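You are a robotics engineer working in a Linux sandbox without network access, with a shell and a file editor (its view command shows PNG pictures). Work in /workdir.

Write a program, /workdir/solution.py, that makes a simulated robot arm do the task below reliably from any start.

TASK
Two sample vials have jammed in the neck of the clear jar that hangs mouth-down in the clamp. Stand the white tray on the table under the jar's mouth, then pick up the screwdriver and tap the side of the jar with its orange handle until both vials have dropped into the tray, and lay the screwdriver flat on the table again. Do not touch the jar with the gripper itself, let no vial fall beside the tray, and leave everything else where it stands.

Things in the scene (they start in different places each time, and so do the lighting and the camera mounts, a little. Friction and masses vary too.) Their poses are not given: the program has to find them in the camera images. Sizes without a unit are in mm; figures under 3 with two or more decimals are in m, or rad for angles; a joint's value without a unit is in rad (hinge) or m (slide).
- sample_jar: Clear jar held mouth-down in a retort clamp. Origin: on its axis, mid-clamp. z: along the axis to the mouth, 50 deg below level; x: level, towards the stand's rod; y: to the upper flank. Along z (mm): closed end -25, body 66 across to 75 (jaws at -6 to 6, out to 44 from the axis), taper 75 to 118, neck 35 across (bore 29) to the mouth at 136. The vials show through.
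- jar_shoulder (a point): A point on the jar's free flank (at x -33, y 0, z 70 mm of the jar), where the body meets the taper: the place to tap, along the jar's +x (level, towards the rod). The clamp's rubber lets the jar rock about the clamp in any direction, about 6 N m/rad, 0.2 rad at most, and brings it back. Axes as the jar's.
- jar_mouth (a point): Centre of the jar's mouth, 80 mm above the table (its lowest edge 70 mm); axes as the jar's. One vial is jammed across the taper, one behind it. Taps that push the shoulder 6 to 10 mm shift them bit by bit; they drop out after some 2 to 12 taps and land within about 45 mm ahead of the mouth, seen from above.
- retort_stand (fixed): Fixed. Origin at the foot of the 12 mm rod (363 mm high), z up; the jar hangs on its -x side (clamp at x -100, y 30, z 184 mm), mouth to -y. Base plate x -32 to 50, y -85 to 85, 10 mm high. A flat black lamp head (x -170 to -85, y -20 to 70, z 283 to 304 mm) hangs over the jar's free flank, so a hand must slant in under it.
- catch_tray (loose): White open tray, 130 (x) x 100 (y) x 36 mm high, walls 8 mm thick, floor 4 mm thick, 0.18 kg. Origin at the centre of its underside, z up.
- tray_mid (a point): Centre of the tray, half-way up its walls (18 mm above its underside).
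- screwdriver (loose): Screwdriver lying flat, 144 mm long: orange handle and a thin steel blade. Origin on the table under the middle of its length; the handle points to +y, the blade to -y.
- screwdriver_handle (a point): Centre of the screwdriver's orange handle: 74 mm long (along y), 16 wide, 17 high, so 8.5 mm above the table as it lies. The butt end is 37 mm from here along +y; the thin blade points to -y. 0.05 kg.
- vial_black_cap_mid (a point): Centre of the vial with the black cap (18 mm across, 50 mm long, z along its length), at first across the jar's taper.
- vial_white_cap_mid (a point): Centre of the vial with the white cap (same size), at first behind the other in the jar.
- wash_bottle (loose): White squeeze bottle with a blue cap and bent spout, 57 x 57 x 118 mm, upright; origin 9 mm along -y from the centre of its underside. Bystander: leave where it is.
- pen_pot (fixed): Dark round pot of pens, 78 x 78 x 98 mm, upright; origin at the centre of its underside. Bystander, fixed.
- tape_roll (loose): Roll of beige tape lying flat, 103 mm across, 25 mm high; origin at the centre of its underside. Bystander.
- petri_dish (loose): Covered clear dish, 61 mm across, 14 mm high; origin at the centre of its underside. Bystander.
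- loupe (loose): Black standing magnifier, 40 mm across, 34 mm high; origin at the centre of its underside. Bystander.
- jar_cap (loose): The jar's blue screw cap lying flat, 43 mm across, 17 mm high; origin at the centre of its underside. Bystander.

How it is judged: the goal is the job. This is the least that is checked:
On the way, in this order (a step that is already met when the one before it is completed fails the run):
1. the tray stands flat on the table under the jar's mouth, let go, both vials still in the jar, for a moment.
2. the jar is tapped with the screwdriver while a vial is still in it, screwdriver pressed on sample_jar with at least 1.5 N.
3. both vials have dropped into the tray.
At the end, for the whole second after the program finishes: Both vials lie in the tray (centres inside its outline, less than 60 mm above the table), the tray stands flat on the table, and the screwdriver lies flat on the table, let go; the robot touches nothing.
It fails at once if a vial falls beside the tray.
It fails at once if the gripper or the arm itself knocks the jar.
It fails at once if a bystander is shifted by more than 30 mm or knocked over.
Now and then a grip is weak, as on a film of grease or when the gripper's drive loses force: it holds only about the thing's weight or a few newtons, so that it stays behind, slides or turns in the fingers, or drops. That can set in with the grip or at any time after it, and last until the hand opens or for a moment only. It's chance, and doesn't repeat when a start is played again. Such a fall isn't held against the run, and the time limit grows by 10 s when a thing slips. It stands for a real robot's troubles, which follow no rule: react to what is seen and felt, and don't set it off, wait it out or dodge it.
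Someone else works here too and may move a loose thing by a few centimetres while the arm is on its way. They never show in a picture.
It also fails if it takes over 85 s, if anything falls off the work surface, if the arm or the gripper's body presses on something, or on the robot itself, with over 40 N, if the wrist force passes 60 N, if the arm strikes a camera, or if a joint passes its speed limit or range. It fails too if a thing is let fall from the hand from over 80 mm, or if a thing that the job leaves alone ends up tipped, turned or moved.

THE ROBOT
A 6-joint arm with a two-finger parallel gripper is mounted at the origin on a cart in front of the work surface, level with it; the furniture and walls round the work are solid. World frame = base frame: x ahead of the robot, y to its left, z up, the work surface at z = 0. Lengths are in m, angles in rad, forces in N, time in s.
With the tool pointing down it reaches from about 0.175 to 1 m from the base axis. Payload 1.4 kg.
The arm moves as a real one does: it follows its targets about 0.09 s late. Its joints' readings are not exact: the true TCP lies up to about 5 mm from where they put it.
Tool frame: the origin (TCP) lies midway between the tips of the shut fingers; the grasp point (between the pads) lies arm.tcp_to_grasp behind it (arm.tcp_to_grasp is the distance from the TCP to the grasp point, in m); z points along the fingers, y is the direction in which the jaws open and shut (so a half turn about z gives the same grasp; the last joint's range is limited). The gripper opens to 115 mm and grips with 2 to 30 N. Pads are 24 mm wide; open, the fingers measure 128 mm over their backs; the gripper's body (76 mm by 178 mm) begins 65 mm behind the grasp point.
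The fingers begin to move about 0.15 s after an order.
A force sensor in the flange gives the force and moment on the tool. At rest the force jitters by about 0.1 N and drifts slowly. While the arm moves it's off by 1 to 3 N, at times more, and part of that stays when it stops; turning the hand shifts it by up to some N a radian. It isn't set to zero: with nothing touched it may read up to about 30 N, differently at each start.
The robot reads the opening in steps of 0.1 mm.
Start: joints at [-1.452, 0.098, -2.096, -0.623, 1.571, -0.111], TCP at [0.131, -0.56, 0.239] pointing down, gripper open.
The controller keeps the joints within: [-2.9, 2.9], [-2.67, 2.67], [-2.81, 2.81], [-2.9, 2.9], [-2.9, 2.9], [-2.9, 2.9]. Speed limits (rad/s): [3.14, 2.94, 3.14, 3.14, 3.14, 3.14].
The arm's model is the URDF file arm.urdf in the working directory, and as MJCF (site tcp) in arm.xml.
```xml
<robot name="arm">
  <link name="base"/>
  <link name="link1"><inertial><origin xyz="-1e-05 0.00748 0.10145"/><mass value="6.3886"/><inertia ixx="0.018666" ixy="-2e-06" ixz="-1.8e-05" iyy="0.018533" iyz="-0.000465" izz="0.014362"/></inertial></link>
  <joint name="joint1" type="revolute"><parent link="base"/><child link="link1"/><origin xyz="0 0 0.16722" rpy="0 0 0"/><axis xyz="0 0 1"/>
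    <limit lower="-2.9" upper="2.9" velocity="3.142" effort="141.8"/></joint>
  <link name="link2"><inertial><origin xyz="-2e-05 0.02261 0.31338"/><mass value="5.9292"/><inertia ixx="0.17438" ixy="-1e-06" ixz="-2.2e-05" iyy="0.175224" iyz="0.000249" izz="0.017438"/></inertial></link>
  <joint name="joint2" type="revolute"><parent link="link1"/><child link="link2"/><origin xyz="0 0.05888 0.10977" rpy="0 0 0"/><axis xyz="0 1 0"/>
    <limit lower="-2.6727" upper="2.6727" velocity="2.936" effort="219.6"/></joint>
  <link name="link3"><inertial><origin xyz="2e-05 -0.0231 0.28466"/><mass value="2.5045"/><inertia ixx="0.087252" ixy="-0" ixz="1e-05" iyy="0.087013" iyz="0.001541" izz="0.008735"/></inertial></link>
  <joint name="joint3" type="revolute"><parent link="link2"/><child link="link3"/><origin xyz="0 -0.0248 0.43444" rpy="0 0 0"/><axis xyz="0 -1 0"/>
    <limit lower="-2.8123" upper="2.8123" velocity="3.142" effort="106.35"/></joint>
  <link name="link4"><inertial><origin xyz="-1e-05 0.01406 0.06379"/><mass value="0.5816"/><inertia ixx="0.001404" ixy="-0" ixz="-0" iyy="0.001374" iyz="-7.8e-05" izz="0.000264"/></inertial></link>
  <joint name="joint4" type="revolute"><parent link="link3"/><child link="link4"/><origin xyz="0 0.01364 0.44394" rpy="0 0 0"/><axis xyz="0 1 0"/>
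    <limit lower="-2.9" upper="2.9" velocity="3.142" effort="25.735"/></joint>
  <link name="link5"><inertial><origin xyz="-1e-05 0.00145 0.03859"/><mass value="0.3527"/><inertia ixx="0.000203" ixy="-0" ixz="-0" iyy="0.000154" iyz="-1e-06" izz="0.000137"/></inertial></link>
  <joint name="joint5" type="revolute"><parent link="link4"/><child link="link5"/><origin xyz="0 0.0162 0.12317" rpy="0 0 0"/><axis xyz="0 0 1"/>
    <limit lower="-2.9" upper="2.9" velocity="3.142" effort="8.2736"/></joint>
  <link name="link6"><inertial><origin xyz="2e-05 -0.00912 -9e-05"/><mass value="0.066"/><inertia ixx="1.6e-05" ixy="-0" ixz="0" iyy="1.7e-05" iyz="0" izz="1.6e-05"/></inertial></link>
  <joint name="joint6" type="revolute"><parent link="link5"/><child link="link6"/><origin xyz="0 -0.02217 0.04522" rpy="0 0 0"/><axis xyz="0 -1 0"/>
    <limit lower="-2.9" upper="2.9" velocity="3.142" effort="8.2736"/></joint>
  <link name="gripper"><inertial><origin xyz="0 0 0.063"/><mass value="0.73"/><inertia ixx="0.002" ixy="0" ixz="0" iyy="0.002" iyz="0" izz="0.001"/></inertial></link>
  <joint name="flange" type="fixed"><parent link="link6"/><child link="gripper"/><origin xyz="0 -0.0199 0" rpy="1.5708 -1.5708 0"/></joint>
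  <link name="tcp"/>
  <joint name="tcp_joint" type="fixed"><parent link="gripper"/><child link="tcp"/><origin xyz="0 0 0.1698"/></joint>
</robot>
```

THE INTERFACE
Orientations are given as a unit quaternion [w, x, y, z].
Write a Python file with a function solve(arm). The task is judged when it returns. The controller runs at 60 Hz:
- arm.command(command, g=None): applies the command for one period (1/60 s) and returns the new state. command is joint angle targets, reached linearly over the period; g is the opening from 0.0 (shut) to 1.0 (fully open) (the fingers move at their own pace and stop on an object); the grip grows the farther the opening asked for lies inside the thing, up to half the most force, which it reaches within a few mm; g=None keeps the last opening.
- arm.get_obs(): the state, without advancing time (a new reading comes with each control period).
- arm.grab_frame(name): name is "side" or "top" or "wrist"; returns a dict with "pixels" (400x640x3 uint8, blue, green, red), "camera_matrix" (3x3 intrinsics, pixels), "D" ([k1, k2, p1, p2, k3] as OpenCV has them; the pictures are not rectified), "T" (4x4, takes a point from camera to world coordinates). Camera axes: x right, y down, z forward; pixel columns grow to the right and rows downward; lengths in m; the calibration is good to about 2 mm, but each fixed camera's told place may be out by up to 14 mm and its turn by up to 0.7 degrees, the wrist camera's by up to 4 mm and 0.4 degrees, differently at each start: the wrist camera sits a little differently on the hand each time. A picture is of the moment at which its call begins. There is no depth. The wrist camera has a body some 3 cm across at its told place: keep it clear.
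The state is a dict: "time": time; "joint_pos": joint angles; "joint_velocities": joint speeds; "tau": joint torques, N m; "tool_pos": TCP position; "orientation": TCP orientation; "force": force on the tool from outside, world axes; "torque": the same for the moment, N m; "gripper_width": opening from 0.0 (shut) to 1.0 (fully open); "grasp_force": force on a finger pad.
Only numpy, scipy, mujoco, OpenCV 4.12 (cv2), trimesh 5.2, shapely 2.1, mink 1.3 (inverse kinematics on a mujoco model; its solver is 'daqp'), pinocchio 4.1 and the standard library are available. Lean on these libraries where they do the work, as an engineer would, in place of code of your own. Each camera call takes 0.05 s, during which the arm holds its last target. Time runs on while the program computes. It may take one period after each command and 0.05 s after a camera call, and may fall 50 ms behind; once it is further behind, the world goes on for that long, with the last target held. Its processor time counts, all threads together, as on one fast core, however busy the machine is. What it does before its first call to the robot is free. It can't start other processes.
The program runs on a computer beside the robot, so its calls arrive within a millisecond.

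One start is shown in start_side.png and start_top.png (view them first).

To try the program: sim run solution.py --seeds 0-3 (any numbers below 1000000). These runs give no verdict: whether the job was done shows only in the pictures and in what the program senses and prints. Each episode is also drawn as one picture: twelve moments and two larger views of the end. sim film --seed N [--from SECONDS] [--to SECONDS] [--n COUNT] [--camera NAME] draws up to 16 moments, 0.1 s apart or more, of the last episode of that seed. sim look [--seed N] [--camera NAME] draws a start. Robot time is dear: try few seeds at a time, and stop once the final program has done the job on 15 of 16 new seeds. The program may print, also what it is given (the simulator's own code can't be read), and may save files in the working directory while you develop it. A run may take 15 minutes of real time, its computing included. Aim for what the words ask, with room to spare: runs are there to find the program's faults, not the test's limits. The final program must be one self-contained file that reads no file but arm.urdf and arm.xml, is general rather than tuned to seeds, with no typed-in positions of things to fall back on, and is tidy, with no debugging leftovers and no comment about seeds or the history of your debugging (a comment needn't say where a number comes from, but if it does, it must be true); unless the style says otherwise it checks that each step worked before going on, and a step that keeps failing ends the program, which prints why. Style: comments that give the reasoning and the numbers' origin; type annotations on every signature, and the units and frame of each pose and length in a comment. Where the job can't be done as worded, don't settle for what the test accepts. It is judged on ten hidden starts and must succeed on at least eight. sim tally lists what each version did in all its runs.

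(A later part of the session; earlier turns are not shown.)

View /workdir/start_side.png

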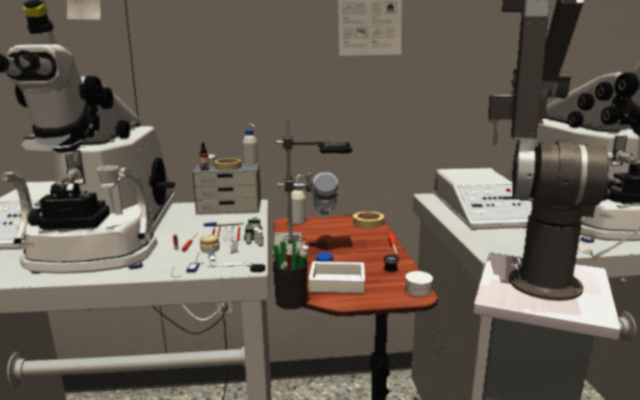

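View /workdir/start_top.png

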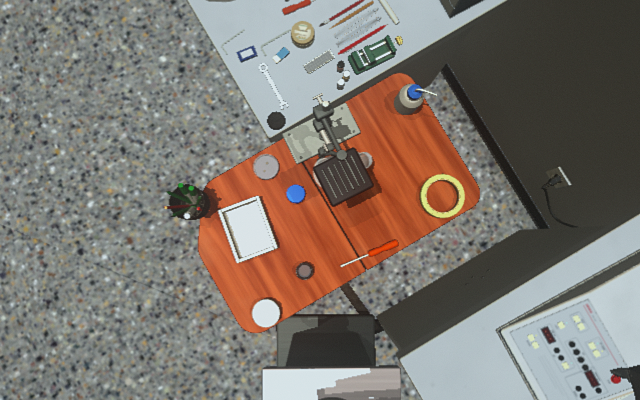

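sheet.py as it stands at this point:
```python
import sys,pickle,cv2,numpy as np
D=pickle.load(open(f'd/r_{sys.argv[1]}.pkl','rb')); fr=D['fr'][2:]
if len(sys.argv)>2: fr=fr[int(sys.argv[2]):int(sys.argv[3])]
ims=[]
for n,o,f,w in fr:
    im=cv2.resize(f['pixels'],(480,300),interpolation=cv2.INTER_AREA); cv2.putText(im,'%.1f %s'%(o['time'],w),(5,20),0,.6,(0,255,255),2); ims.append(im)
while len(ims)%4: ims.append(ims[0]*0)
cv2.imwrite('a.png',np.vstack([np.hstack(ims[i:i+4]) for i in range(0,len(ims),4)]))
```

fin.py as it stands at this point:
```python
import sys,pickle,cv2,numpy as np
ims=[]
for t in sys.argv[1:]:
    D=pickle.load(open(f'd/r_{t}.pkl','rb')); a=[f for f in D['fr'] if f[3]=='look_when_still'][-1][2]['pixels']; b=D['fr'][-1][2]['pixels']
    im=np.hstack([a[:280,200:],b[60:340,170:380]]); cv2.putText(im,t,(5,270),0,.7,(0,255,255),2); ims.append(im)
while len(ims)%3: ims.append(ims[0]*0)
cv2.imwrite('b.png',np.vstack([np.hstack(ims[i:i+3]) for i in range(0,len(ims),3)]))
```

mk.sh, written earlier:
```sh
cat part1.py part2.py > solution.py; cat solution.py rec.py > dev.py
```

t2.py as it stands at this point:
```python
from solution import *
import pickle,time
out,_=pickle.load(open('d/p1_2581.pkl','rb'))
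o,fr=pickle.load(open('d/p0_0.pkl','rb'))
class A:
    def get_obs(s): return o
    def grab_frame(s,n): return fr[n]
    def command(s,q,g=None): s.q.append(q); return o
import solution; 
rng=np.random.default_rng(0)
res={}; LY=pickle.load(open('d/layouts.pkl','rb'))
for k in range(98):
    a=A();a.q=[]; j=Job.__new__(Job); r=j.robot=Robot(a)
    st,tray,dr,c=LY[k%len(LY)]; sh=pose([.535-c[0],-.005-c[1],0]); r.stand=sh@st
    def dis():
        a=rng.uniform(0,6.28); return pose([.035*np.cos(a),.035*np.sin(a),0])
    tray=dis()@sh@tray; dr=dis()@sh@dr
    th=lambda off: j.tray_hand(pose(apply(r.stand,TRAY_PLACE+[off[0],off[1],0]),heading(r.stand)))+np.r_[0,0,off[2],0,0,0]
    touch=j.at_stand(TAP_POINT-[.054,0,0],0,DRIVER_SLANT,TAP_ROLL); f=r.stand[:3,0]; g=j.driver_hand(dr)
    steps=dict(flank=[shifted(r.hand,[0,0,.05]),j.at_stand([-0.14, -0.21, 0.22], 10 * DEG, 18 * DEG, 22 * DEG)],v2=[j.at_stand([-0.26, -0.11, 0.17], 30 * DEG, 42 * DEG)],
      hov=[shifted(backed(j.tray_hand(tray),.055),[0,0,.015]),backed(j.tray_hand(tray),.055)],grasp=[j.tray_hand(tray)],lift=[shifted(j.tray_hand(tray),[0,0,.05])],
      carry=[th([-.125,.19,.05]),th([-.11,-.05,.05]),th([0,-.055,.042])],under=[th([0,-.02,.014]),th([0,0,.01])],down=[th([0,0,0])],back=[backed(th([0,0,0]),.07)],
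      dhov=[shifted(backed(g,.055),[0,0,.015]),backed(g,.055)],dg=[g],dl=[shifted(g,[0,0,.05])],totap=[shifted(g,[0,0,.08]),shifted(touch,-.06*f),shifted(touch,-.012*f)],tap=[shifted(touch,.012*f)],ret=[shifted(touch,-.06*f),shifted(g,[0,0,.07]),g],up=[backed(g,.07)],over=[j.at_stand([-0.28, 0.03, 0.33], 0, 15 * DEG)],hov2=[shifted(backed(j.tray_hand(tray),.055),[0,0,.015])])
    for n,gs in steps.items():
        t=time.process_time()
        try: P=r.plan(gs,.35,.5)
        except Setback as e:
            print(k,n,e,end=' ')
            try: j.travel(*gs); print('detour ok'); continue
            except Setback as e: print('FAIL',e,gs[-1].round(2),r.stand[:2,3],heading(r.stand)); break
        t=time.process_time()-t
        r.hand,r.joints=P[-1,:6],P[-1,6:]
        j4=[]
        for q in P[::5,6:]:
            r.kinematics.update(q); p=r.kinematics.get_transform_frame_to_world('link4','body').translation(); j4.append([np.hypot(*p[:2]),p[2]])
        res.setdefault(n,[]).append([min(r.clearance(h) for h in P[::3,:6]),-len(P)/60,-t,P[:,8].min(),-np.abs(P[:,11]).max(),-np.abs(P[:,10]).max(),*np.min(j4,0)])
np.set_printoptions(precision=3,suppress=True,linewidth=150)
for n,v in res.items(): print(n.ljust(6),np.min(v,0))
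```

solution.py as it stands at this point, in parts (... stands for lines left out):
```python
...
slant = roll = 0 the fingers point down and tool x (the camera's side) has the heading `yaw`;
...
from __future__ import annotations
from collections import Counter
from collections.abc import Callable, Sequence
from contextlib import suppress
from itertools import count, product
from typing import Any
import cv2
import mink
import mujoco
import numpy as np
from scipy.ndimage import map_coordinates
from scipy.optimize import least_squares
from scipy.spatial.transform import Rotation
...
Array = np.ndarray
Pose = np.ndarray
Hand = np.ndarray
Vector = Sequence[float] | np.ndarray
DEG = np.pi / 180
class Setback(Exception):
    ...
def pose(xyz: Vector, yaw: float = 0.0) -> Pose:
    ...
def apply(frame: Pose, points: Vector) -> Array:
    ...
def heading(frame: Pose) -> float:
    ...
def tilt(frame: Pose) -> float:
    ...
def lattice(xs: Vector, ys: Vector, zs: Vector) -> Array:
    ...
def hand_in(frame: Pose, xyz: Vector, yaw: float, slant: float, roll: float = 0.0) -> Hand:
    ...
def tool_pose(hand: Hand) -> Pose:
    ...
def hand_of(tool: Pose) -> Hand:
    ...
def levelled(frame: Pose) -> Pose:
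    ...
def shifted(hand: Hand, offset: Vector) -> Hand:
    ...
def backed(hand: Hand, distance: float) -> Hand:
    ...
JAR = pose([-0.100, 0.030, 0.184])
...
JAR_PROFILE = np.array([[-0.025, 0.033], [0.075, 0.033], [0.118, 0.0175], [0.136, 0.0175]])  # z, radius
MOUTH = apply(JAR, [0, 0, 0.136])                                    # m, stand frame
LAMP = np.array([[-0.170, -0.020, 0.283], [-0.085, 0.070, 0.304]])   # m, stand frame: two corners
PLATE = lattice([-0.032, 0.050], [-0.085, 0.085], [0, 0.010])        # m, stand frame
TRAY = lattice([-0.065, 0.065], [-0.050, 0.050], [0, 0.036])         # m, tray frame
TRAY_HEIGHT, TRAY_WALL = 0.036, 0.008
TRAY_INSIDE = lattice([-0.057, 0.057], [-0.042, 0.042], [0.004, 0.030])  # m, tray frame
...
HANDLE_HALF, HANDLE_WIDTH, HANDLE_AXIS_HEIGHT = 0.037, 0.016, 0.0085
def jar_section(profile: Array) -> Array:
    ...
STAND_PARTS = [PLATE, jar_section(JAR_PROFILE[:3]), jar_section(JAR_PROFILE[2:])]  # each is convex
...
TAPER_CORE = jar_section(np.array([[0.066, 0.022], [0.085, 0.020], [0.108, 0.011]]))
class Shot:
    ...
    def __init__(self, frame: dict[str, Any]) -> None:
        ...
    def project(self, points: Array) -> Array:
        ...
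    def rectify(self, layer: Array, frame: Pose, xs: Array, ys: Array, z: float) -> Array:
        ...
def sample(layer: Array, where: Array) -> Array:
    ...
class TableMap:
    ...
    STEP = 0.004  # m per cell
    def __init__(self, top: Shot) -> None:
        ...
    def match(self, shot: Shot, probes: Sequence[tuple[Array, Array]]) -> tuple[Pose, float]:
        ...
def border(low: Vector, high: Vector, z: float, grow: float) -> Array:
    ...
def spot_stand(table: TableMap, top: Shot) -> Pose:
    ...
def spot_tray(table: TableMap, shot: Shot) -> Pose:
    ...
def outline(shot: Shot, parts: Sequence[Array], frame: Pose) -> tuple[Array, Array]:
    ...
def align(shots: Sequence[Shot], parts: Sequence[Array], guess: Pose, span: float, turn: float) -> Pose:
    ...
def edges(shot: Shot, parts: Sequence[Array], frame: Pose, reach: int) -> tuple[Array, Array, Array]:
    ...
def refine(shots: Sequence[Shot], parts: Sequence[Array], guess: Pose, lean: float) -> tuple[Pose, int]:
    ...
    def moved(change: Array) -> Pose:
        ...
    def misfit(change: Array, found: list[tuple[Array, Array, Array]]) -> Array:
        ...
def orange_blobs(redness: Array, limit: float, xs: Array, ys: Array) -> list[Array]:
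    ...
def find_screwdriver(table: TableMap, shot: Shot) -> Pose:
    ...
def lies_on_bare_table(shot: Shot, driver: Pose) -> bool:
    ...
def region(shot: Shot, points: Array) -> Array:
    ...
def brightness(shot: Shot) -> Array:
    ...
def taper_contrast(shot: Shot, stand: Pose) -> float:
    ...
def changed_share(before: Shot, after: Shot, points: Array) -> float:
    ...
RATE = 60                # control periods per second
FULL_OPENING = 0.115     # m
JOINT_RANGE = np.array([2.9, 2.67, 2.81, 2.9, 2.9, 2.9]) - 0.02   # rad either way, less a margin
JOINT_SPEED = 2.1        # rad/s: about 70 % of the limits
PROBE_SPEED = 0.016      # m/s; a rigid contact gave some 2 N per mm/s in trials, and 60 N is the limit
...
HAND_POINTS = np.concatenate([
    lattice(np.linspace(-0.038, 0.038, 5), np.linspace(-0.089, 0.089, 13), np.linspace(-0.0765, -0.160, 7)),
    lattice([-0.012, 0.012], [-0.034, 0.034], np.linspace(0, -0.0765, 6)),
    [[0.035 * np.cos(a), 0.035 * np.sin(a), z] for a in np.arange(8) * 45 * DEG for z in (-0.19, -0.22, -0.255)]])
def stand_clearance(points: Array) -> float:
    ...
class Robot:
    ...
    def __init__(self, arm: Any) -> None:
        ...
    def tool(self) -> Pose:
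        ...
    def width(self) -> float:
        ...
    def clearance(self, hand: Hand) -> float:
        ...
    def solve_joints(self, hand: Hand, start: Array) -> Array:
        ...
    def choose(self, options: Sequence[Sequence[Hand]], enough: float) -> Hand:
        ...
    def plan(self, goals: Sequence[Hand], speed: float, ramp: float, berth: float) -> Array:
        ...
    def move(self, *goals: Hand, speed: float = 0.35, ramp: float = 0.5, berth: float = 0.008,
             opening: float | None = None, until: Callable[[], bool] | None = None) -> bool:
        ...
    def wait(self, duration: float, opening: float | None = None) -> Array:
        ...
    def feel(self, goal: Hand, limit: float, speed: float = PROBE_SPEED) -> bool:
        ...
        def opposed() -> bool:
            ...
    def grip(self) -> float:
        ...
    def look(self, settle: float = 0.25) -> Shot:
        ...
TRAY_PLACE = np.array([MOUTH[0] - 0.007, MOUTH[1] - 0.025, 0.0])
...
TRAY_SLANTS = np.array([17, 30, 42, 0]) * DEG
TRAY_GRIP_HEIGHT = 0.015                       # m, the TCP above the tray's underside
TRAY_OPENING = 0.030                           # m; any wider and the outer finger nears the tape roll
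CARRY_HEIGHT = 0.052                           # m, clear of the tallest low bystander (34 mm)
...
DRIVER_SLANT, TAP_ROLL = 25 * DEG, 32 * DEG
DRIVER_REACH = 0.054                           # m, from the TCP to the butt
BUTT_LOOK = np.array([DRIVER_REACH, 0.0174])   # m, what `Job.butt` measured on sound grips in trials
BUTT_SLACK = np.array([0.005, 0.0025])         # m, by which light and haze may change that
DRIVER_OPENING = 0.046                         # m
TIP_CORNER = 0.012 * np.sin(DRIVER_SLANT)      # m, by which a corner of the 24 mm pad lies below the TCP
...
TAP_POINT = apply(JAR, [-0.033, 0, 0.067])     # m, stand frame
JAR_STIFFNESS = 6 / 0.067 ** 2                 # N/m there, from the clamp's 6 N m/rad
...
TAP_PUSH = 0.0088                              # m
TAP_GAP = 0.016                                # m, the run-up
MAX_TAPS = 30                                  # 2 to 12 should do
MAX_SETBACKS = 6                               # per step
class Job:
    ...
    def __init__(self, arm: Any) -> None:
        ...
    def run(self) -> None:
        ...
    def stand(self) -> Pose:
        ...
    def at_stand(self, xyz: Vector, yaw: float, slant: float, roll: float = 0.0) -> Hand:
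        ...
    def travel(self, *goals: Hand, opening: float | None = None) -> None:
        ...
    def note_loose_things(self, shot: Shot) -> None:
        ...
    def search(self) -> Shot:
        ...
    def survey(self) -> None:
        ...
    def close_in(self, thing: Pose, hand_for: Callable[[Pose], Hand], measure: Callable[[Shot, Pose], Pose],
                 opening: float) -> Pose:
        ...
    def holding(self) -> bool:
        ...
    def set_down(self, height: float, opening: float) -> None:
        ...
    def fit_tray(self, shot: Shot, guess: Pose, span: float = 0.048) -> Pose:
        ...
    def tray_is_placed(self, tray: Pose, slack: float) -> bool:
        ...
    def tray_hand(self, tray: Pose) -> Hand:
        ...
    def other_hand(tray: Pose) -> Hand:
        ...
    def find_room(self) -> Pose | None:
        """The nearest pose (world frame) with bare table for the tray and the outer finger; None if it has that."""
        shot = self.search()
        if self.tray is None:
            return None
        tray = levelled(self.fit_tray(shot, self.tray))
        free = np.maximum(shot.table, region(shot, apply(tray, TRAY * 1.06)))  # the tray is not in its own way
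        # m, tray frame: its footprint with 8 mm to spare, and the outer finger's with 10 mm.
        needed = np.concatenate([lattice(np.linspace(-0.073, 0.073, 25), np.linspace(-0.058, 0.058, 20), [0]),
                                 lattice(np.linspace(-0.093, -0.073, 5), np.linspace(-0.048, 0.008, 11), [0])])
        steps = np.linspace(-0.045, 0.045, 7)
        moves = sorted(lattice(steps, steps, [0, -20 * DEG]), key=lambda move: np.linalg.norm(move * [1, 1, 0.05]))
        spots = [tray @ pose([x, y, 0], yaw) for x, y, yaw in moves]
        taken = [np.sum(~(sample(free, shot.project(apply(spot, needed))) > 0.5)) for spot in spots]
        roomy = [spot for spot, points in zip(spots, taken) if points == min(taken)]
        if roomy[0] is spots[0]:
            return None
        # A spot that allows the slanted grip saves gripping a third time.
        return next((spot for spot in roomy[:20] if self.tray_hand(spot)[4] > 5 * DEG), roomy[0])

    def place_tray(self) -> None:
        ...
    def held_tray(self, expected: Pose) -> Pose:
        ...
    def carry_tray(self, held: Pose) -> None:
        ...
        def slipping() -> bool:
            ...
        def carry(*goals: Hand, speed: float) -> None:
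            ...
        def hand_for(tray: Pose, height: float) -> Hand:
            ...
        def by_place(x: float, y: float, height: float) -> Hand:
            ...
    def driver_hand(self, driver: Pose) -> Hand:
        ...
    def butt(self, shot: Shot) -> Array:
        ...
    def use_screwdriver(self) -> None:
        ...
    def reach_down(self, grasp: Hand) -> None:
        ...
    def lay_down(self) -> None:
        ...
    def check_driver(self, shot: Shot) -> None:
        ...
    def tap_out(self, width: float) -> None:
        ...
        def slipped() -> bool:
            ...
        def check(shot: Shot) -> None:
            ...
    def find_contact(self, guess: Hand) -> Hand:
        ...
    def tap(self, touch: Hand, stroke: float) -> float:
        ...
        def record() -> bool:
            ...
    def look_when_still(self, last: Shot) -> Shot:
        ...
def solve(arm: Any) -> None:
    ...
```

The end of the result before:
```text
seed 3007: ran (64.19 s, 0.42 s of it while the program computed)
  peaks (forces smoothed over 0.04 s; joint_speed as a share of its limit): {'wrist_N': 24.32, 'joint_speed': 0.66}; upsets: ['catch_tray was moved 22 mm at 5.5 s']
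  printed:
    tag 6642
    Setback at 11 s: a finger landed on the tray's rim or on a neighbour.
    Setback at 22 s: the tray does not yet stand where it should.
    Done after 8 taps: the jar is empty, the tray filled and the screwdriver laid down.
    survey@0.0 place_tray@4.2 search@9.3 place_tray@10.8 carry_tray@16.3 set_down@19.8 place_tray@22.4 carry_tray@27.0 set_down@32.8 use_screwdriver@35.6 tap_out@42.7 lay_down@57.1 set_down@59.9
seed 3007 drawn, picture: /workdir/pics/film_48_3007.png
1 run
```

```bash
cd /workdir; python sheet.py 6642 2 22; python fin.py 6642
```

View /workdir/a.png

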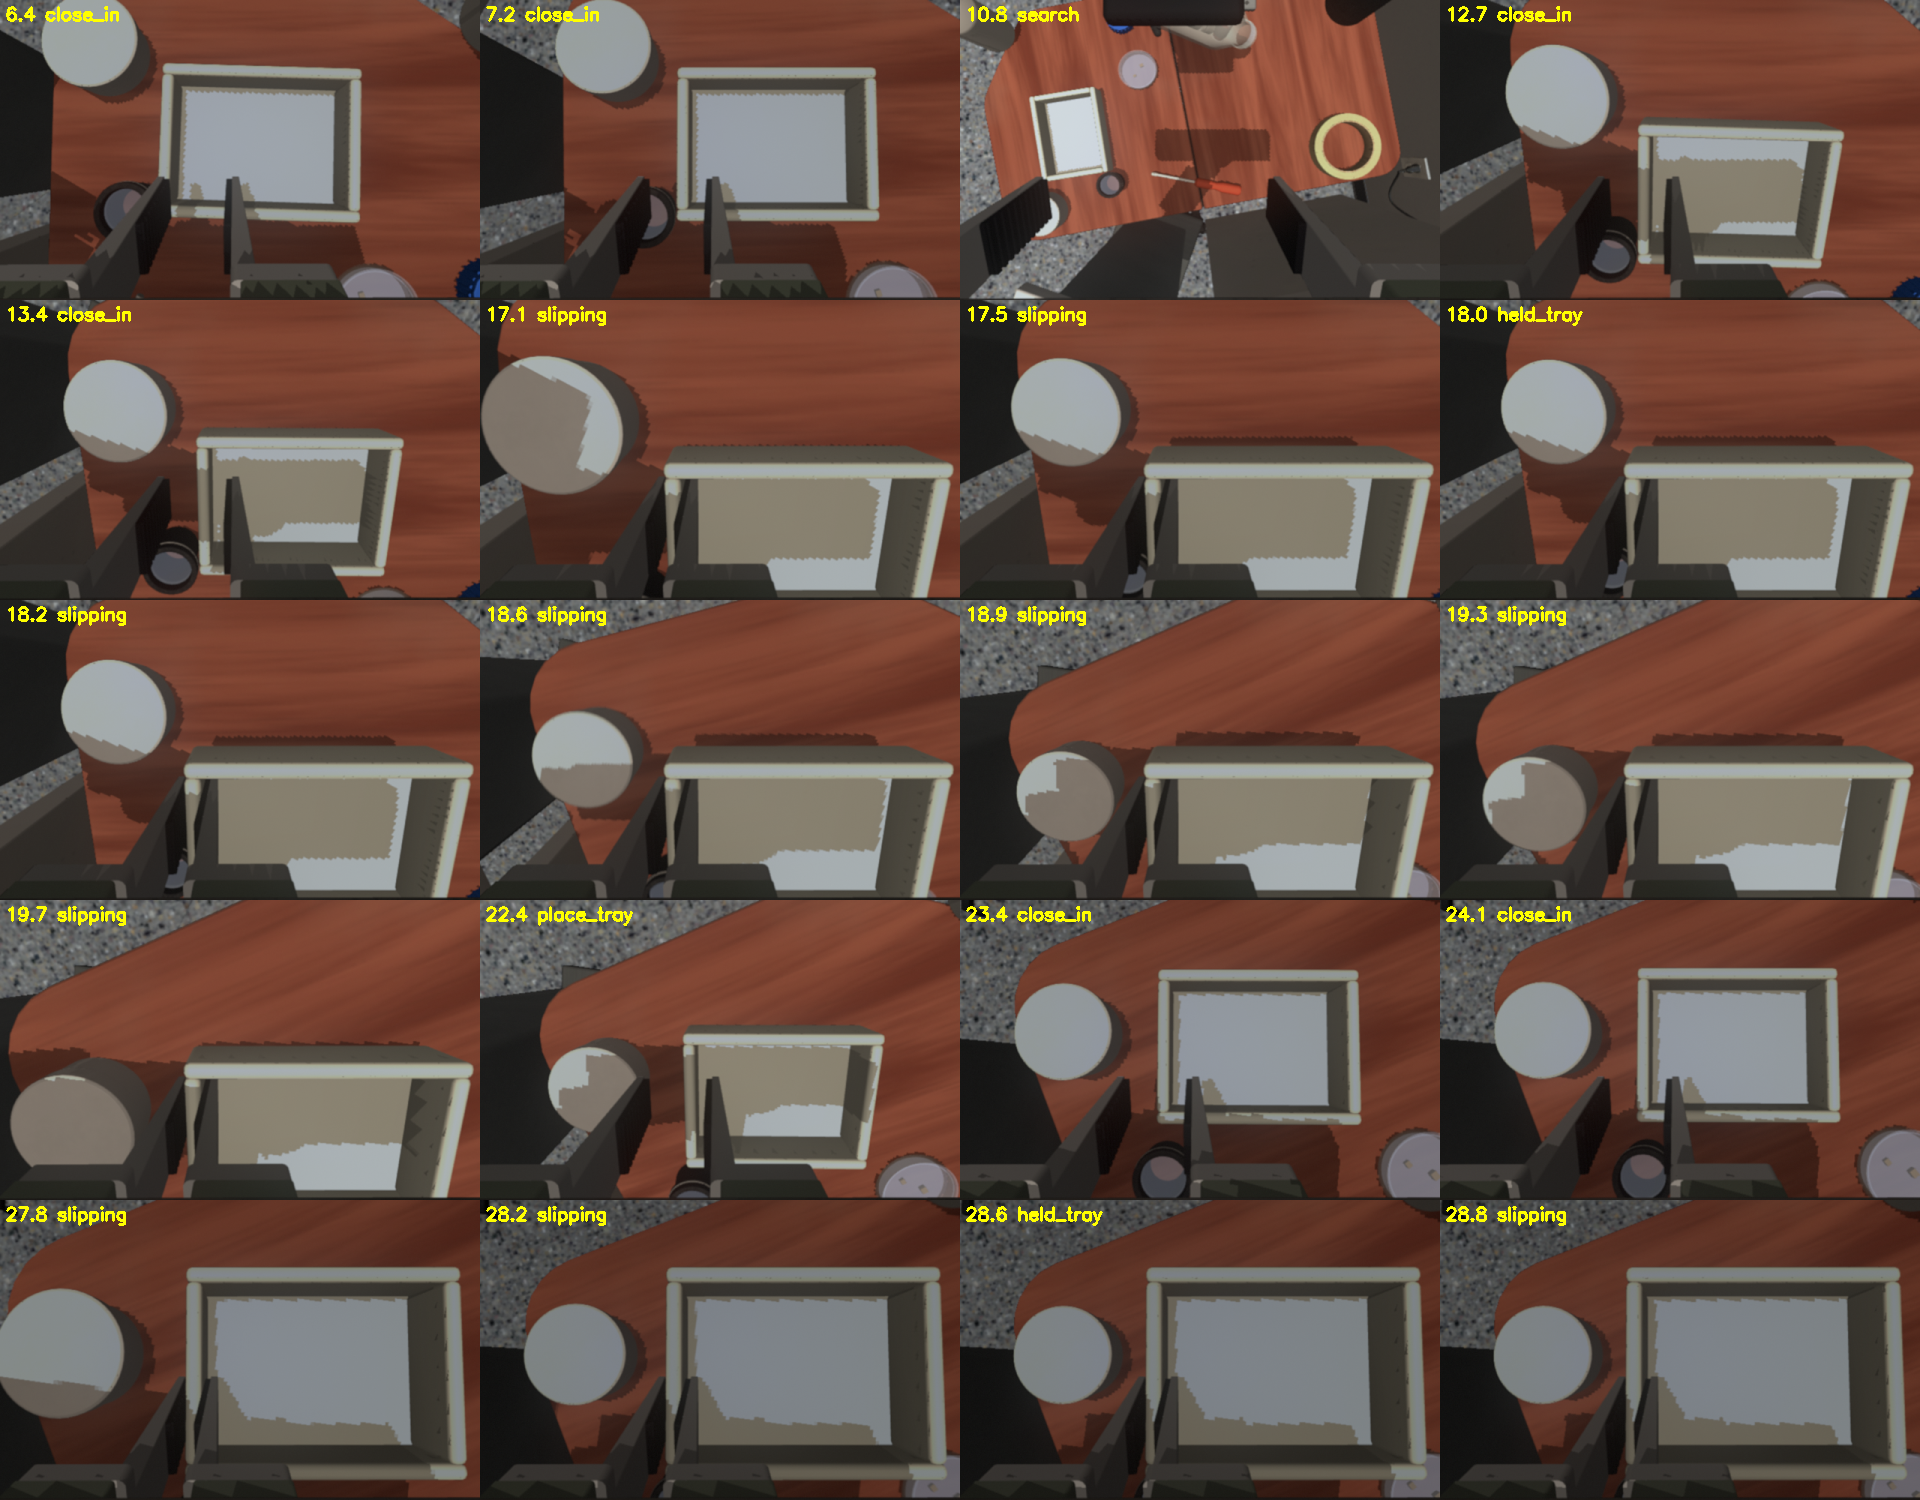

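```bash
cd /workdir; sed -i "s/np.linspace(-0.048, 0.008, 11), \[0\])/np.linspace(-0.048, 0.042, 16), [0])/; s/and the outer finger's with 10 mm\./and the outer finger's in either grip./" part2.py; sh mk.sh; md5sum solution.py; python - <<'E'
from solution import *
import pickle
D=pickle.load(open('d/r_6642.pkl','rb')); o,fr=pickle.load(open('d/p0_0.pkl','rb'))
class A:
    def get_obs(s): return o
    def grab_frame(s,n): return fr[n]
j=Job.__new__(Job); j.robot=Robot(A()); j.robot.stand=D['stand']; j.table=TableMap(Shot(D['fr'][1][2])); f=[f for f in D['fr'] if f[3]=='search'][0]; sh=Shot(f[2]); j.robot.joints=f[1]['joint_pos']
j.search=lambda:sh; j.tray=spot_tray(j.table,sh); t=j.fit_tray(sh,j.tray); r=np.linalg.inv(t)@j.find_room(); print(r[:2,3],heading(r)/DEG)
E
sim run solution.py --seeds 4000-4003 | tee f1.txt; sim run solution.py --seeds 4004-4007 | tee f2.txt
```

```text
bef0e8fd0158692363df679510f435b5  solution.py
[2.99508363e-02 6.44626001e-05] 0.023343408163390224
seed 4000: ran (50.77 s, 0.18 s of it while the program computed)
  peaks (forces smoothed over 0.04 s; joint_speed as a share of its limit): {'wrist_N': 24.51, 'joint_speed': 0.66}; upsets: ['catch_tray was moved 28 mm at 5.2 s']
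  printed:
    Done after 12 taps: the jar is empty, the tray filled and the screwdriver laid down.
seed 4001: ran (45.46 s, 0.21 s of it while the program computed)
  peaks (forces smoothed over 0.04 s; joint_speed as a share of its limit): {'wrist_N': 25.6, 'joint_speed': 0.66}
  printed:
    Done after 9 taps: the jar is empty, the tray filled and the screwdriver laid down.
seed 4002: ran (50.4 s, 0.2 s of it while the program computed)
  peaks (forces smoothed over 0.04 s; joint_speed as a share of its limit): {'wrist_N': 23.18, 'joint_speed': 0.66}; upsets: ['catch_tray was moved 17 mm at 4.6 s']
  printed:
    Done after 12 taps: the jar is empty, the tray filled and the screwdriver laid down.
seed 4003: ran (45.7 s, 0.18 s of it while the program computed)
  peaks (forces smoothed over 0.04 s; joint_speed as a share of its limit): {'wrist_N': 23.36, 'joint_speed': 0.66}
  printed:
    Done after 9 taps: the jar is empty, the tray filled and the screwdriver laid down.
seed 4000 drawn, picture: /workdir/pics/film_52_4000.png
seed 4001 drawn, picture: /workdir/pics/film_52_4001.png
seed 4002 drawn, picture: /workdir/pics/film_52_4002.png
seed 4003 drawn, picture: /workdir/pics/film_52_4003.png
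4 run
seed 4004: ran (46.5 s, 0.17 s of it while the program computed)
  peaks (forces smoothed over 0.04 s; joint_speed as a share of its limit): {'wrist_N': 20.26, 'joint_speed': 0.66}; upsets: ['catch_tray was moved 32 mm at 4.7 s']
  printed:
    Done after 9 taps: the jar is empty, the tray filled and the screwdriver laid down.
seed 4005: ran (46.7 s, 0.25 s of it while the program computed)
  peaks (forces smoothed over 0.04 s; joint_speed as a share of its limit): {'wrist_N': 22.65, 'joint_speed': 0.66}
  printed:
    Done after 8 taps: the jar is empty, the tray filled and the screwdriver laid down.
seed 4006: ran (48.72 s, 0.25 s of it while the program computed)
  peaks (forces smoothed over 0.04 s; joint_speed as a share of its limit): {'wrist_N': 23.71, 'joint_speed': 0.66}
  printed:
    Done after 11 taps: the jar is empty, the tray filled and the screwdriver laid down.
seed 4007: ran (46.1 s, 0.22 s of it while the program computed)
  peaks (forces smoothed over 0.04 s; joint_speed as a share of its limit): {'wrist_N': 11.11, 'joint_speed': 0.67}; upsets: ['catch_tray was moved 26 mm at 5.4 s']
  printed:
    Done after 7 taps: the jar is empty, the tray filled and the screwdriver laid down.
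seed 4004 drawn, picture: /workdir/pics/film_56_4004.png
seed 4005 drawn, picture: /workdir/pics/film_56_4005.png
seed 4006 drawn, picture: /workdir/pics/film_56_4006.png
seed 4007 drawn, picture: /workdir/pics/film_56_4007.png
4 run
```

```bash
cd /workdir; sim run solution.py --seeds 4008-4011 | tee f3.txt | grep -v drawn; sim run solution.py --seeds 4012-4015 | tee f4.txt | grep -v drawn
```

```text
seed 4008: ran (49.02 s, 0.2 s of it while the program computed)
  peaks (forces smoothed over 0.04 s; joint_speed as a share of its limit): {'wrist_N': 21.21, 'joint_speed': 0.66}; upsets: ['catch_tray was moved 23 mm at 5.1 s']
  printed:
    Done after 10 taps: the jar is empty, the tray filled and the screwdriver laid down.
seed 4009: ran (46.72 s, 0.28 s of it while the program computed)
  peaks (forces smoothed over 0.04 s; joint_speed as a share of its limit): {'wrist_N': 20.7, 'joint_speed': 0.67}
  printed:
    Done after 7 taps: the jar is empty, the tray filled and the screwdriver laid down.
seed 4010: ran (48.84 s, 0.28 s of it while the program computed)
  peaks (forces smoothed over 0.04 s; joint_speed as a share of its limit): {'wrist_N': 12.86, 'joint_speed': 0.67}; upsets: ['catch_tray was moved 19 mm at 5.4 s']
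  printed:
    Done after 9 taps: the jar is empty, the tray filled and the screwdriver laid down.
seed 4011: ran (54.72 s, 0.25 s of it while the program computed)
  peaks (forces smoothed over 0.04 s; joint_speed as a share of its limit): {'wrist_N': 18.27, 'joint_speed': 0.66}; upsets: ['catch_tray was moved 21 mm at 5.5 s']
  printed:
    Setback at 18 s: the tray does not yet stand where it should.
    Done after 6 taps: the jar is empty, the tray filled and the screwdriver laid down.
4 run
seed 4012: ran (47.13 s, 0.24 s of it while the program computed)
  peaks (forces smoothed over 0.04 s; joint_speed as a share of its limit): {'wrist_N': 24.78, 'joint_speed': 0.66}
  printed:
    Done after 10 taps: the jar is empty, the tray filled and the screwdriver laid down.
seed 4013: ran (45.69 s, 0.34 s of it while the program computed)
  peaks (forces smoothed over 0.04 s; joint_speed as a share of its limit): {'wrist_N': 21.59, 'joint_speed': 0.66}
  printed:
    Done after 7 taps: the jar is empty, the tray filled and the screwdriver laid down.
seed 4014: ran (42.03 s, 0.19 s of it while the program computed)
  peaks (forces smoothed over 0.04 s; joint_speed as a share of its limit): {'wrist_N': 14.52, 'joint_speed': 0.66}; upsets: ['catch_tray was moved 34 mm at 5.1 s']
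  printed:
    Done after 4 taps: the jar is empty, the tray filled and the screwdriver laid down.
seed 4015: ran (54.33 s, 0.1 s of it while the program computed)
  peaks (forces smoothed over 0.04 s; joint_speed as a share of its limit): {'wrist_N': 18.55, 'joint_speed': 0.67}
  printed:
    Setback at 18 s: the tray slipped in the fingers.
    Done after 13 taps: the jar is empty, the tray filled and the screwdriver laid down.
4 run
```

```bash
cd /workdir; cat > ver.py <<'E'
import re,subprocess,cv2,numpy as np,glob
txt=''.join(open(f'f{i}.txt').read() for i in (1,2,3,4)); W=[];T=[]
def film(s,a,b,c):
    o=subprocess.run(f'sim film --seed {s} --from {a} --to {b} --n 2 --camera {c}',shell=True,capture_output=True,text=True).stdout
    return cv2.imread(o.split()[-1])
for s,t in re.findall(r'seed (\d+): ran \(([\d.]+)',txt):
    t=float(t); w=film(s,t-7.7,t,'wrist'); cv2.putText(w,s,(5,60),0,.9,(0,255,255),2); W.append(cv2.resize(w,None,fx=640/w.shape[1],fy=640/w.shape[1],interpolation=cv2.INTER_AREA))
    p=film(s,0,t,'top'); h,w_=p.shape[:2]; T.append(p)
print(W[0].shape,T[0].shape)
W+= [W[0]*0]*2
cv2.imwrite('a.png',np.vstack([np.hstack(W[i:i+3]) for i in range(0,18,3)]))
B=[]
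for p in T:
    a,b=np.hsplit(p,2); m=cv2.addWeighted(a,.5,b,.5,0); h,w=m.shape[:2]; B.append(cv2.resize(m[int(h*.1):int(h*.9),int(w*.15):int(w*.85)],(480,410)))
cv2.imwrite('b.png',np.vstack([np.hstack(B[i:i+4]) for i in range(0,16,4)]))
E
python ver.py
```

View /workdir/a.png

View /workdir/b.png

```text
(240, 640, 3) (450, 1200, 3)
```

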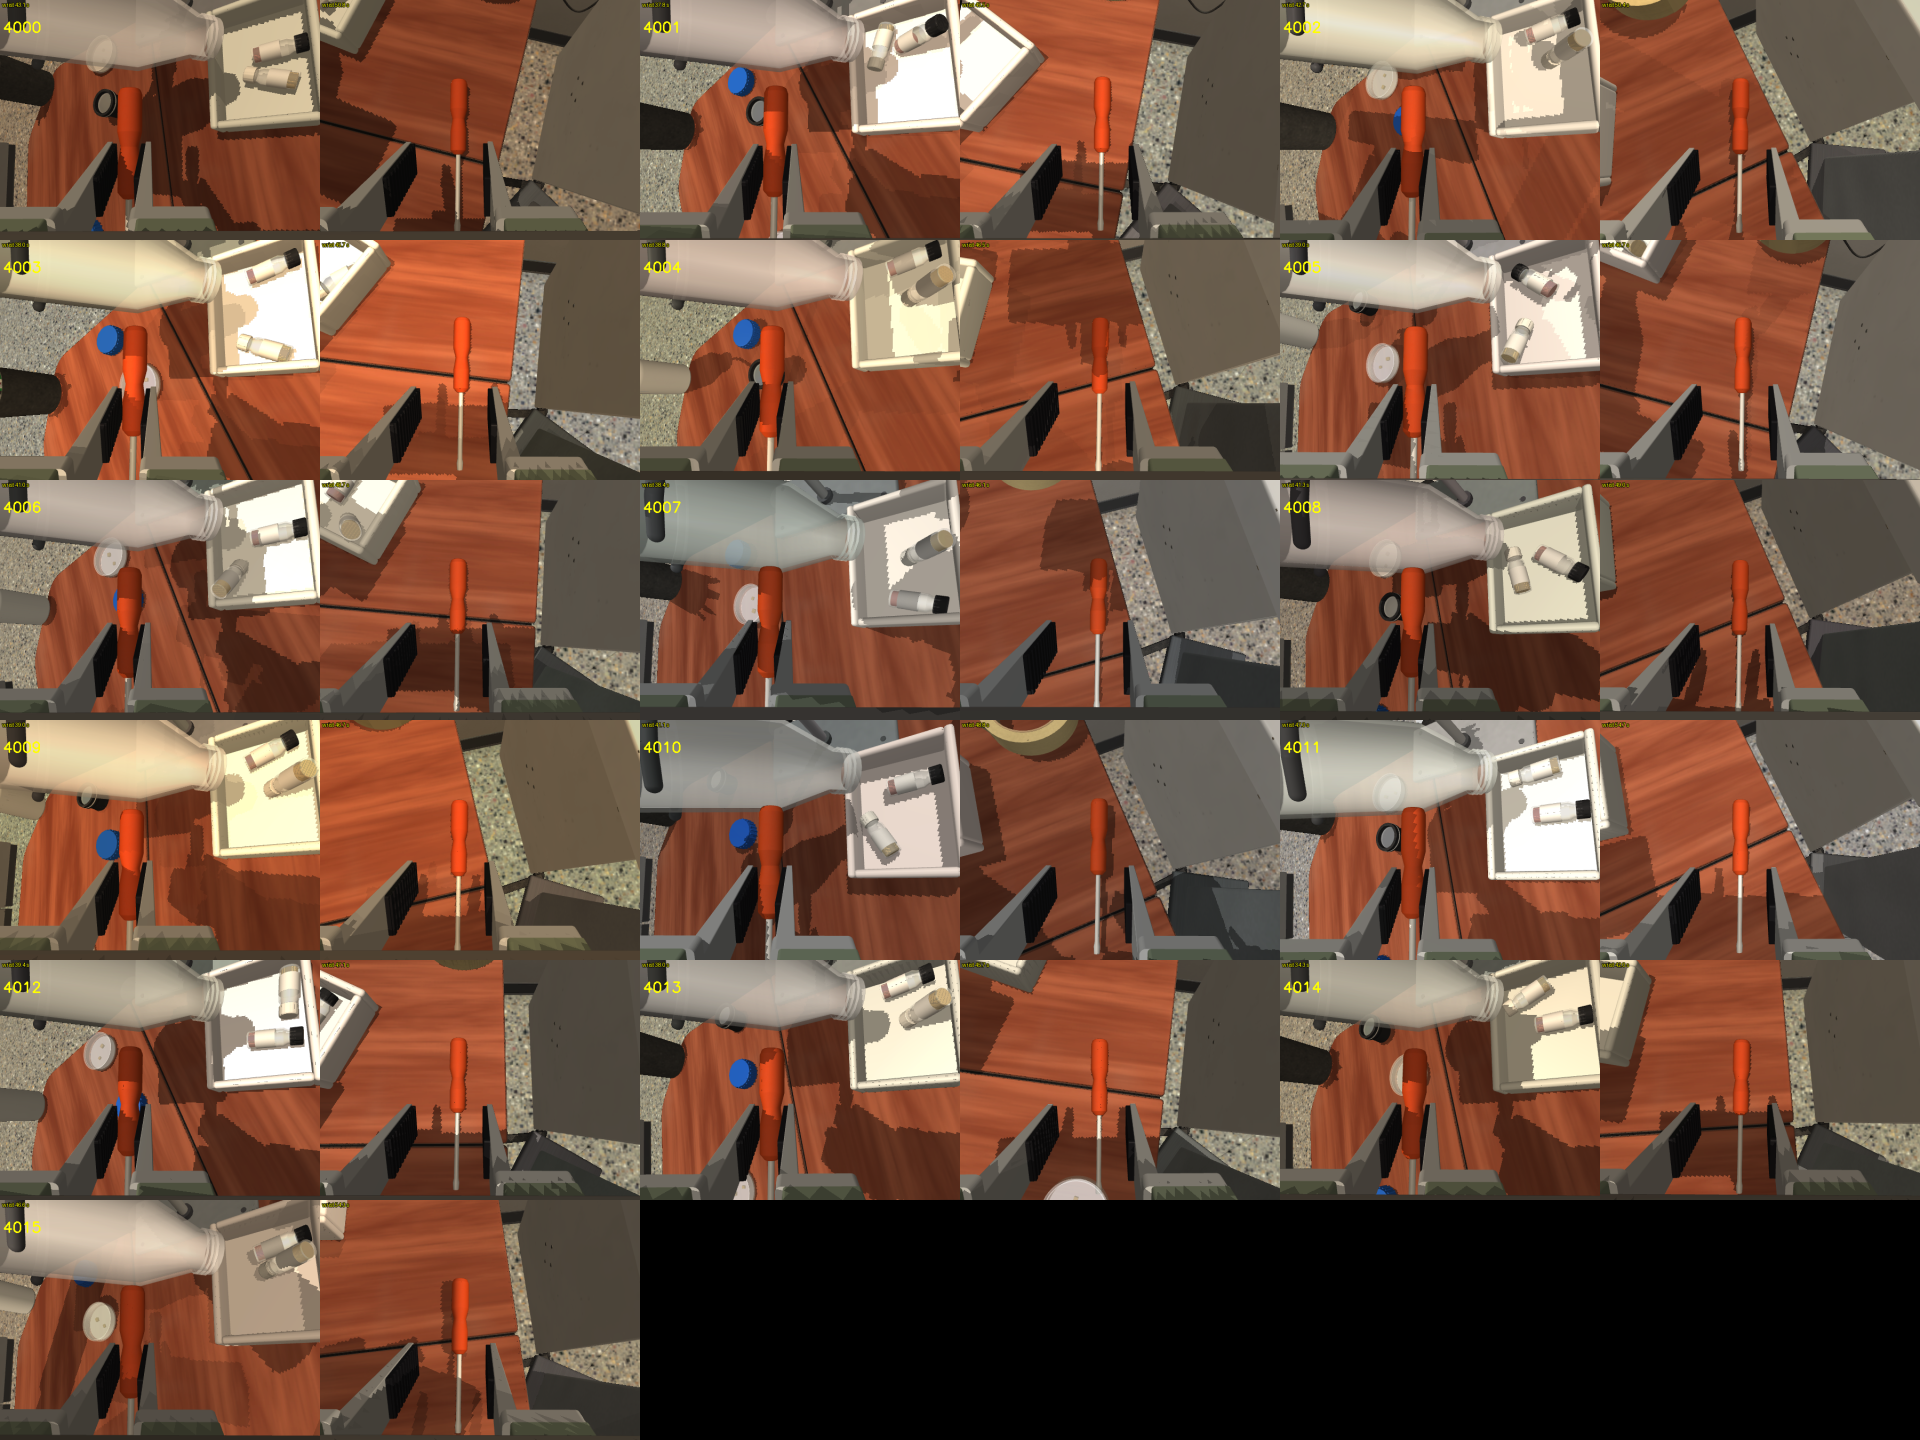

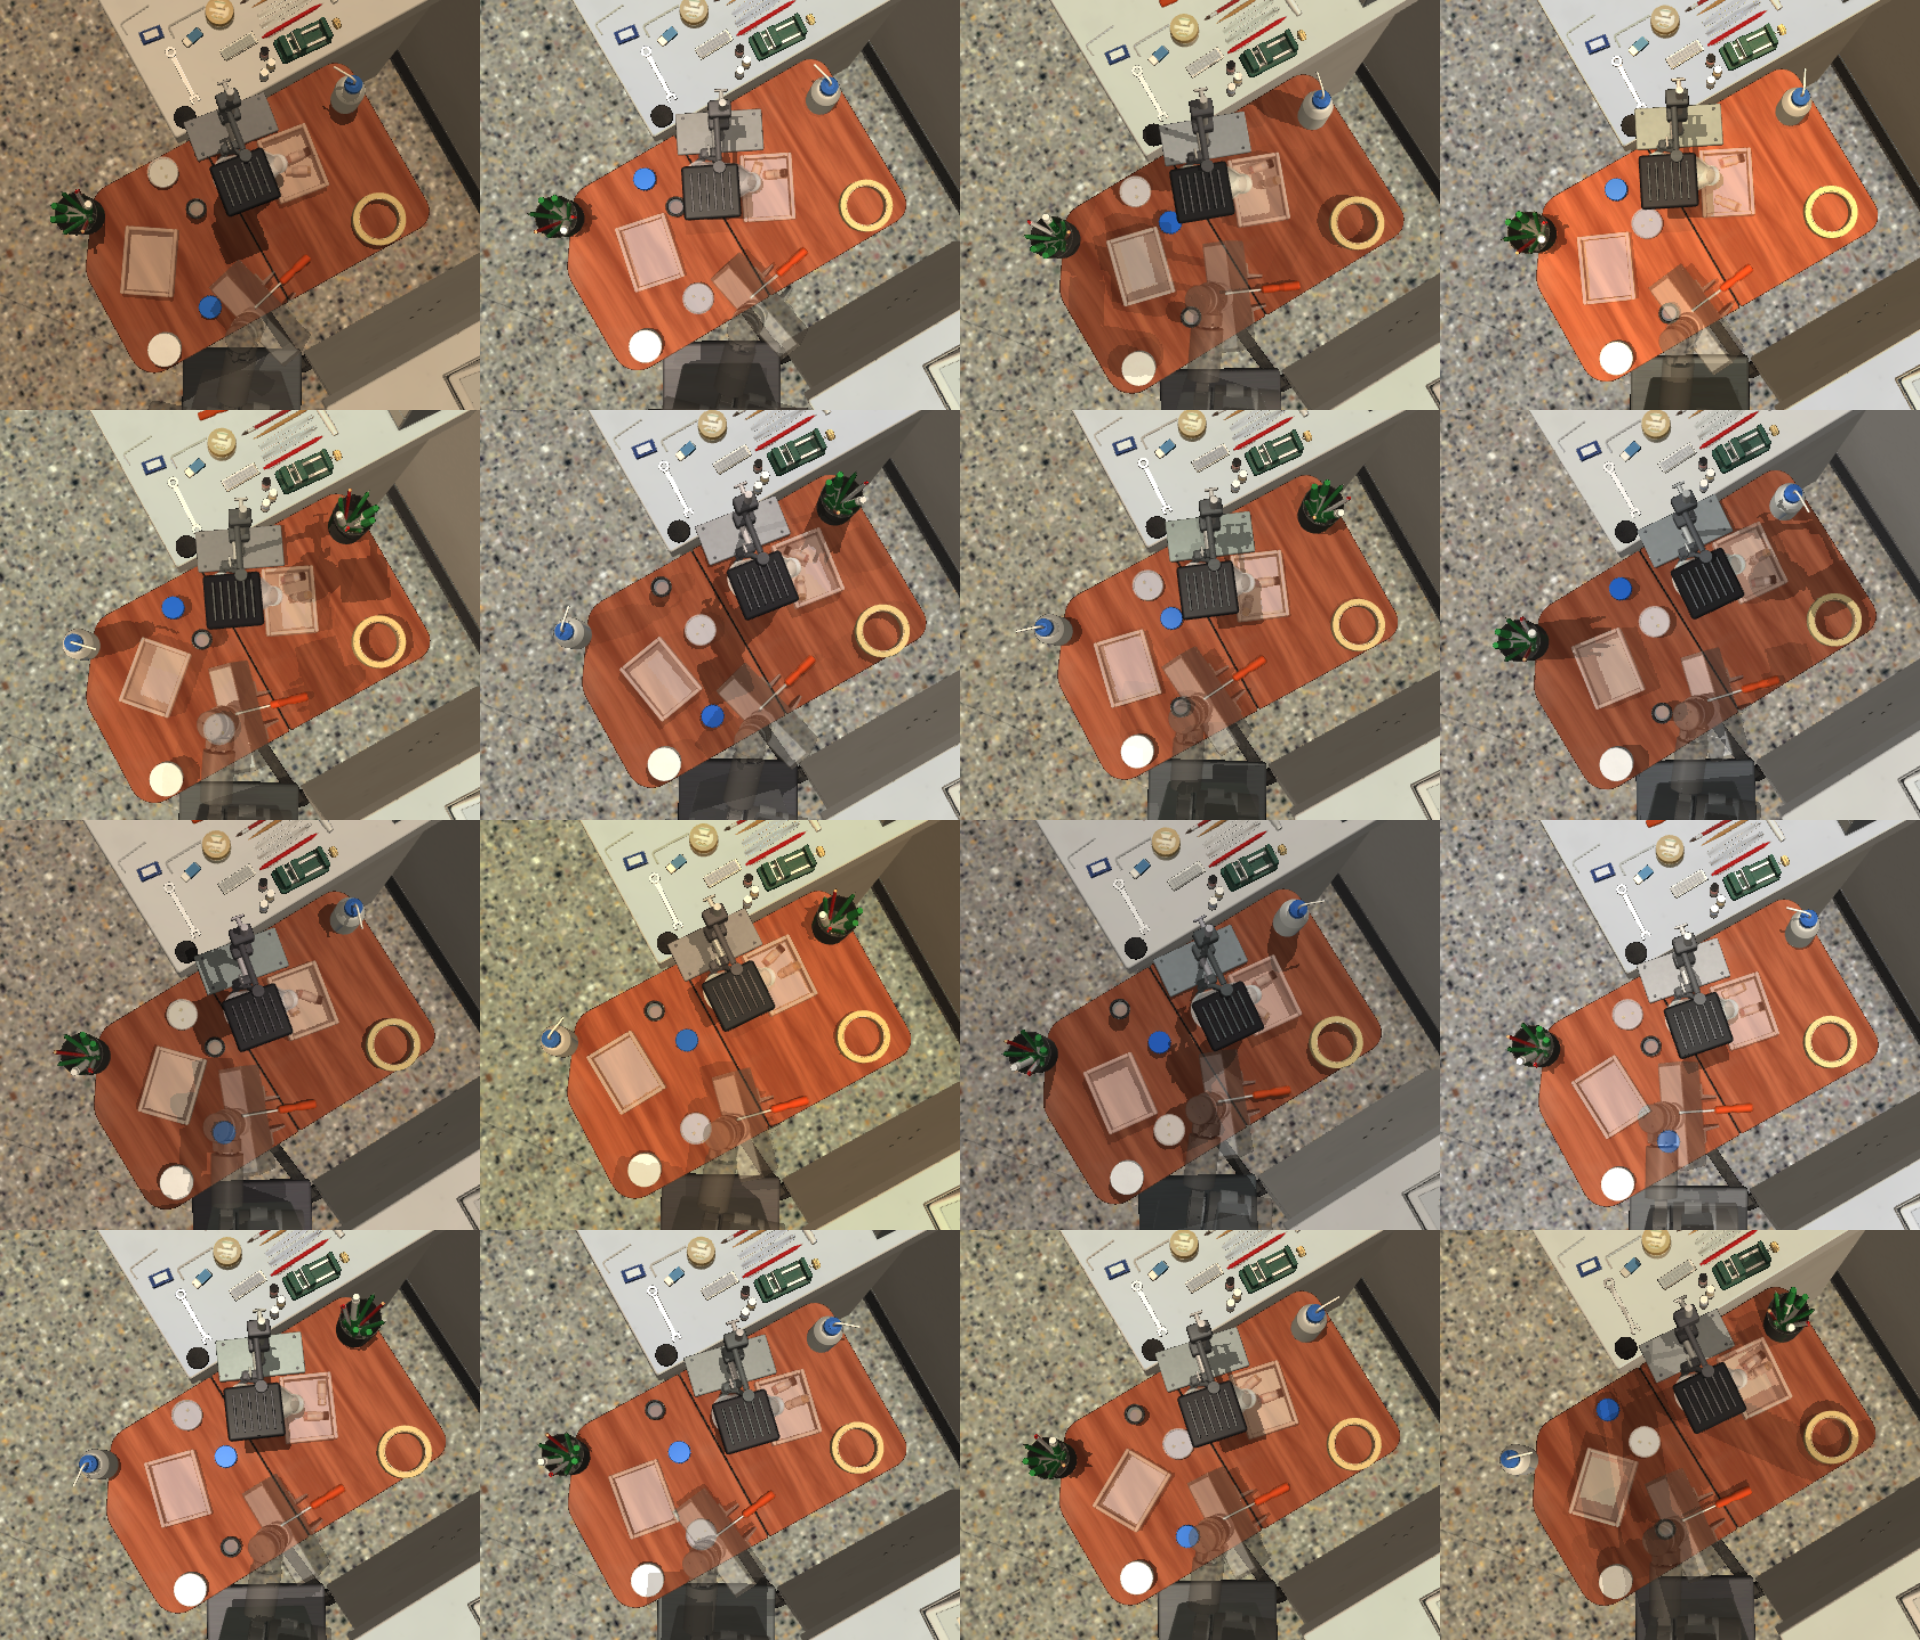

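```bash
cd /workdir; sim film --seed 4015 --from 14 --to 18 --n 12 --camera wrist; md5sum solution.py; grep -n -i 'print(\|seed\|pickle\|open(' solution.py; wc -l solution.py; sim tally | tail -40
```

```text
picture: /workdir/pics/part_37_4015.png
bef0e8fd0158692363df679510f435b5  solution.py
614:                print(f"Setback at {self.robot.state['time']:.0f} s: {reason}.")
617:        print(f"Done after {self.taps} taps: the jar is empty, the tray filled and the screwdriver laid down.")
1045:        print(f"Giving up: {reason}.")
1045 solution.py
versions 1-4: 9 runs
version 5, dev.py: 3 runs, on seeds 1,8,11; peak wrist force 22 N, highest fall 45 mm, largest shift of a thing to be left alone 0 mm
version 6, dev.py: 4 runs, on seeds 12,28,34,44; peak wrist force 26 N, highest fall 30 mm, largest shift of a thing to be left alone 4 mm
version 7, dev.py: 4 runs, on seeds 12,28,34,44; peak wrist force 62 N, highest fall 40 mm, largest shift of a thing to be left alone 4 mm
version 8, dev.py: 4 runs, on seeds 34,100-102; peak wrist force 26 N, highest fall 40 mm, largest shift of a thing to be left alone 0 mm
version 9, devA.py: 2 runs, on seeds 103-104; peak wrist force 26 N, highest fall 47 mm, largest shift of a thing to be left alone 0 mm
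version 10, devB.py: 1 runs, on seeds 105; peak wrist force 23 N, highest fall 66 mm, largest shift of a thing to be left alone 0 mm
version 11, dev.py: 2 runs, on seeds 14,31; peak wrist force 18 N, highest fall 38 mm, largest shift of a thing to be left alone 0 mm
version 12, solution.py: 8 runs, on seeds 2000-2007; peak wrist force 21 N, highest fall 52 mm, largest shift of a thing to be left alone 0 mm
version 13, dev.py: 1 runs, on seeds 2000; peak wrist force 18 N, highest fall 0 mm, largest shift of a thing to be left alone 0 mm
version 14, solution.py: 9 runs, on seeds 2000,3000-3007; peak wrist force 20 N, highest fall 44 mm, largest shift of a thing to be left alone 1 mm
version 15, dev.py: 1 runs, on seeds 3007; peak wrist force 24 N, highest fall 38 mm, largest shift of a thing to be left alone 0 mm
version 16, solution.py as it stands: 16 runs, on seeds 4000-4015; peak wrist force 26 N, highest fall 50 mm, largest shift of a thing to be left alone 0 mm
```

```bash
cd /workdir && md5sum solution.py && wc -l solution.py && python3 -c "import ast;ast.parse(open('solution.py').read());print('ok')"; sim tally | tail -40
```

```text
bef0e8fd0158692363df679510f435b5  solution.py
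1045 solution.py
ok
versions 1-4: 9 runs
version 5, dev.py: 3 runs, on seeds 1,8,11; peak wrist force 22 N, highest fall 45 mm, largest shift of a thing to be left alone 0 mm
version 6, dev.py: 4 runs, on seeds 12,28,34,44; peak wrist force 26 N, highest fall 30 mm, largest shift of a thing to be left alone 4 mm
version 7, dev.py: 4 runs, on seeds 12,28,34,44; peak wrist force 62 N, highest fall 40 mm, largest shift of a thing to be left alone 4 mm
version 8, dev.py: 4 runs, on seeds 34,100-102; peak wrist force 26 N, highest fall 40 mm, largest shift of a thing to be left alone 0 mm
version 9, devA.py: 2 runs, on seeds 103-104; peak wrist force 26 N, highest fall 47 mm, largest shift of a thing to be left alone 0 mm
version 10, devB.py: 1 runs, on seeds 105; peak wrist force 23 N, highest fall 66 mm, largest shift of a thing to be left alone 0 mm
version 11, dev.py: 2 runs, on seeds 14,31; peak wrist force 18 N, highest fall 38 mm, largest shift of a thing to be left alone 0 mm
version 12, solution.py: 8 runs, on seeds 2000-2007; peak wrist force 21 N, highest fall 52 mm, largest shift of a thing to be left alone 0 mm
version 13, dev.py: 1 runs, on seeds 2000; peak wrist force 18 N, highest fall 0 mm, largest shift of a thing to be left alone 0 mm
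version 14, solution.py: 9 runs, on seeds 2000,3000-3007; peak wrist force 20 N, highest fall 44 mm, largest shift of a thing to be left alone 1 mm
version 15, dev.py: 1 runs, on seeds 3007; peak wrist force 24 N, highest fall 38 mm, largest shift of a thing to be left alone 0 mm
version 16, solution.py as it stands: 16 runs, on seeds 4000-4015; peak wrist force 26 N, highest fall 50 mm, largest shift of a thing to be left alone 0 mm
```

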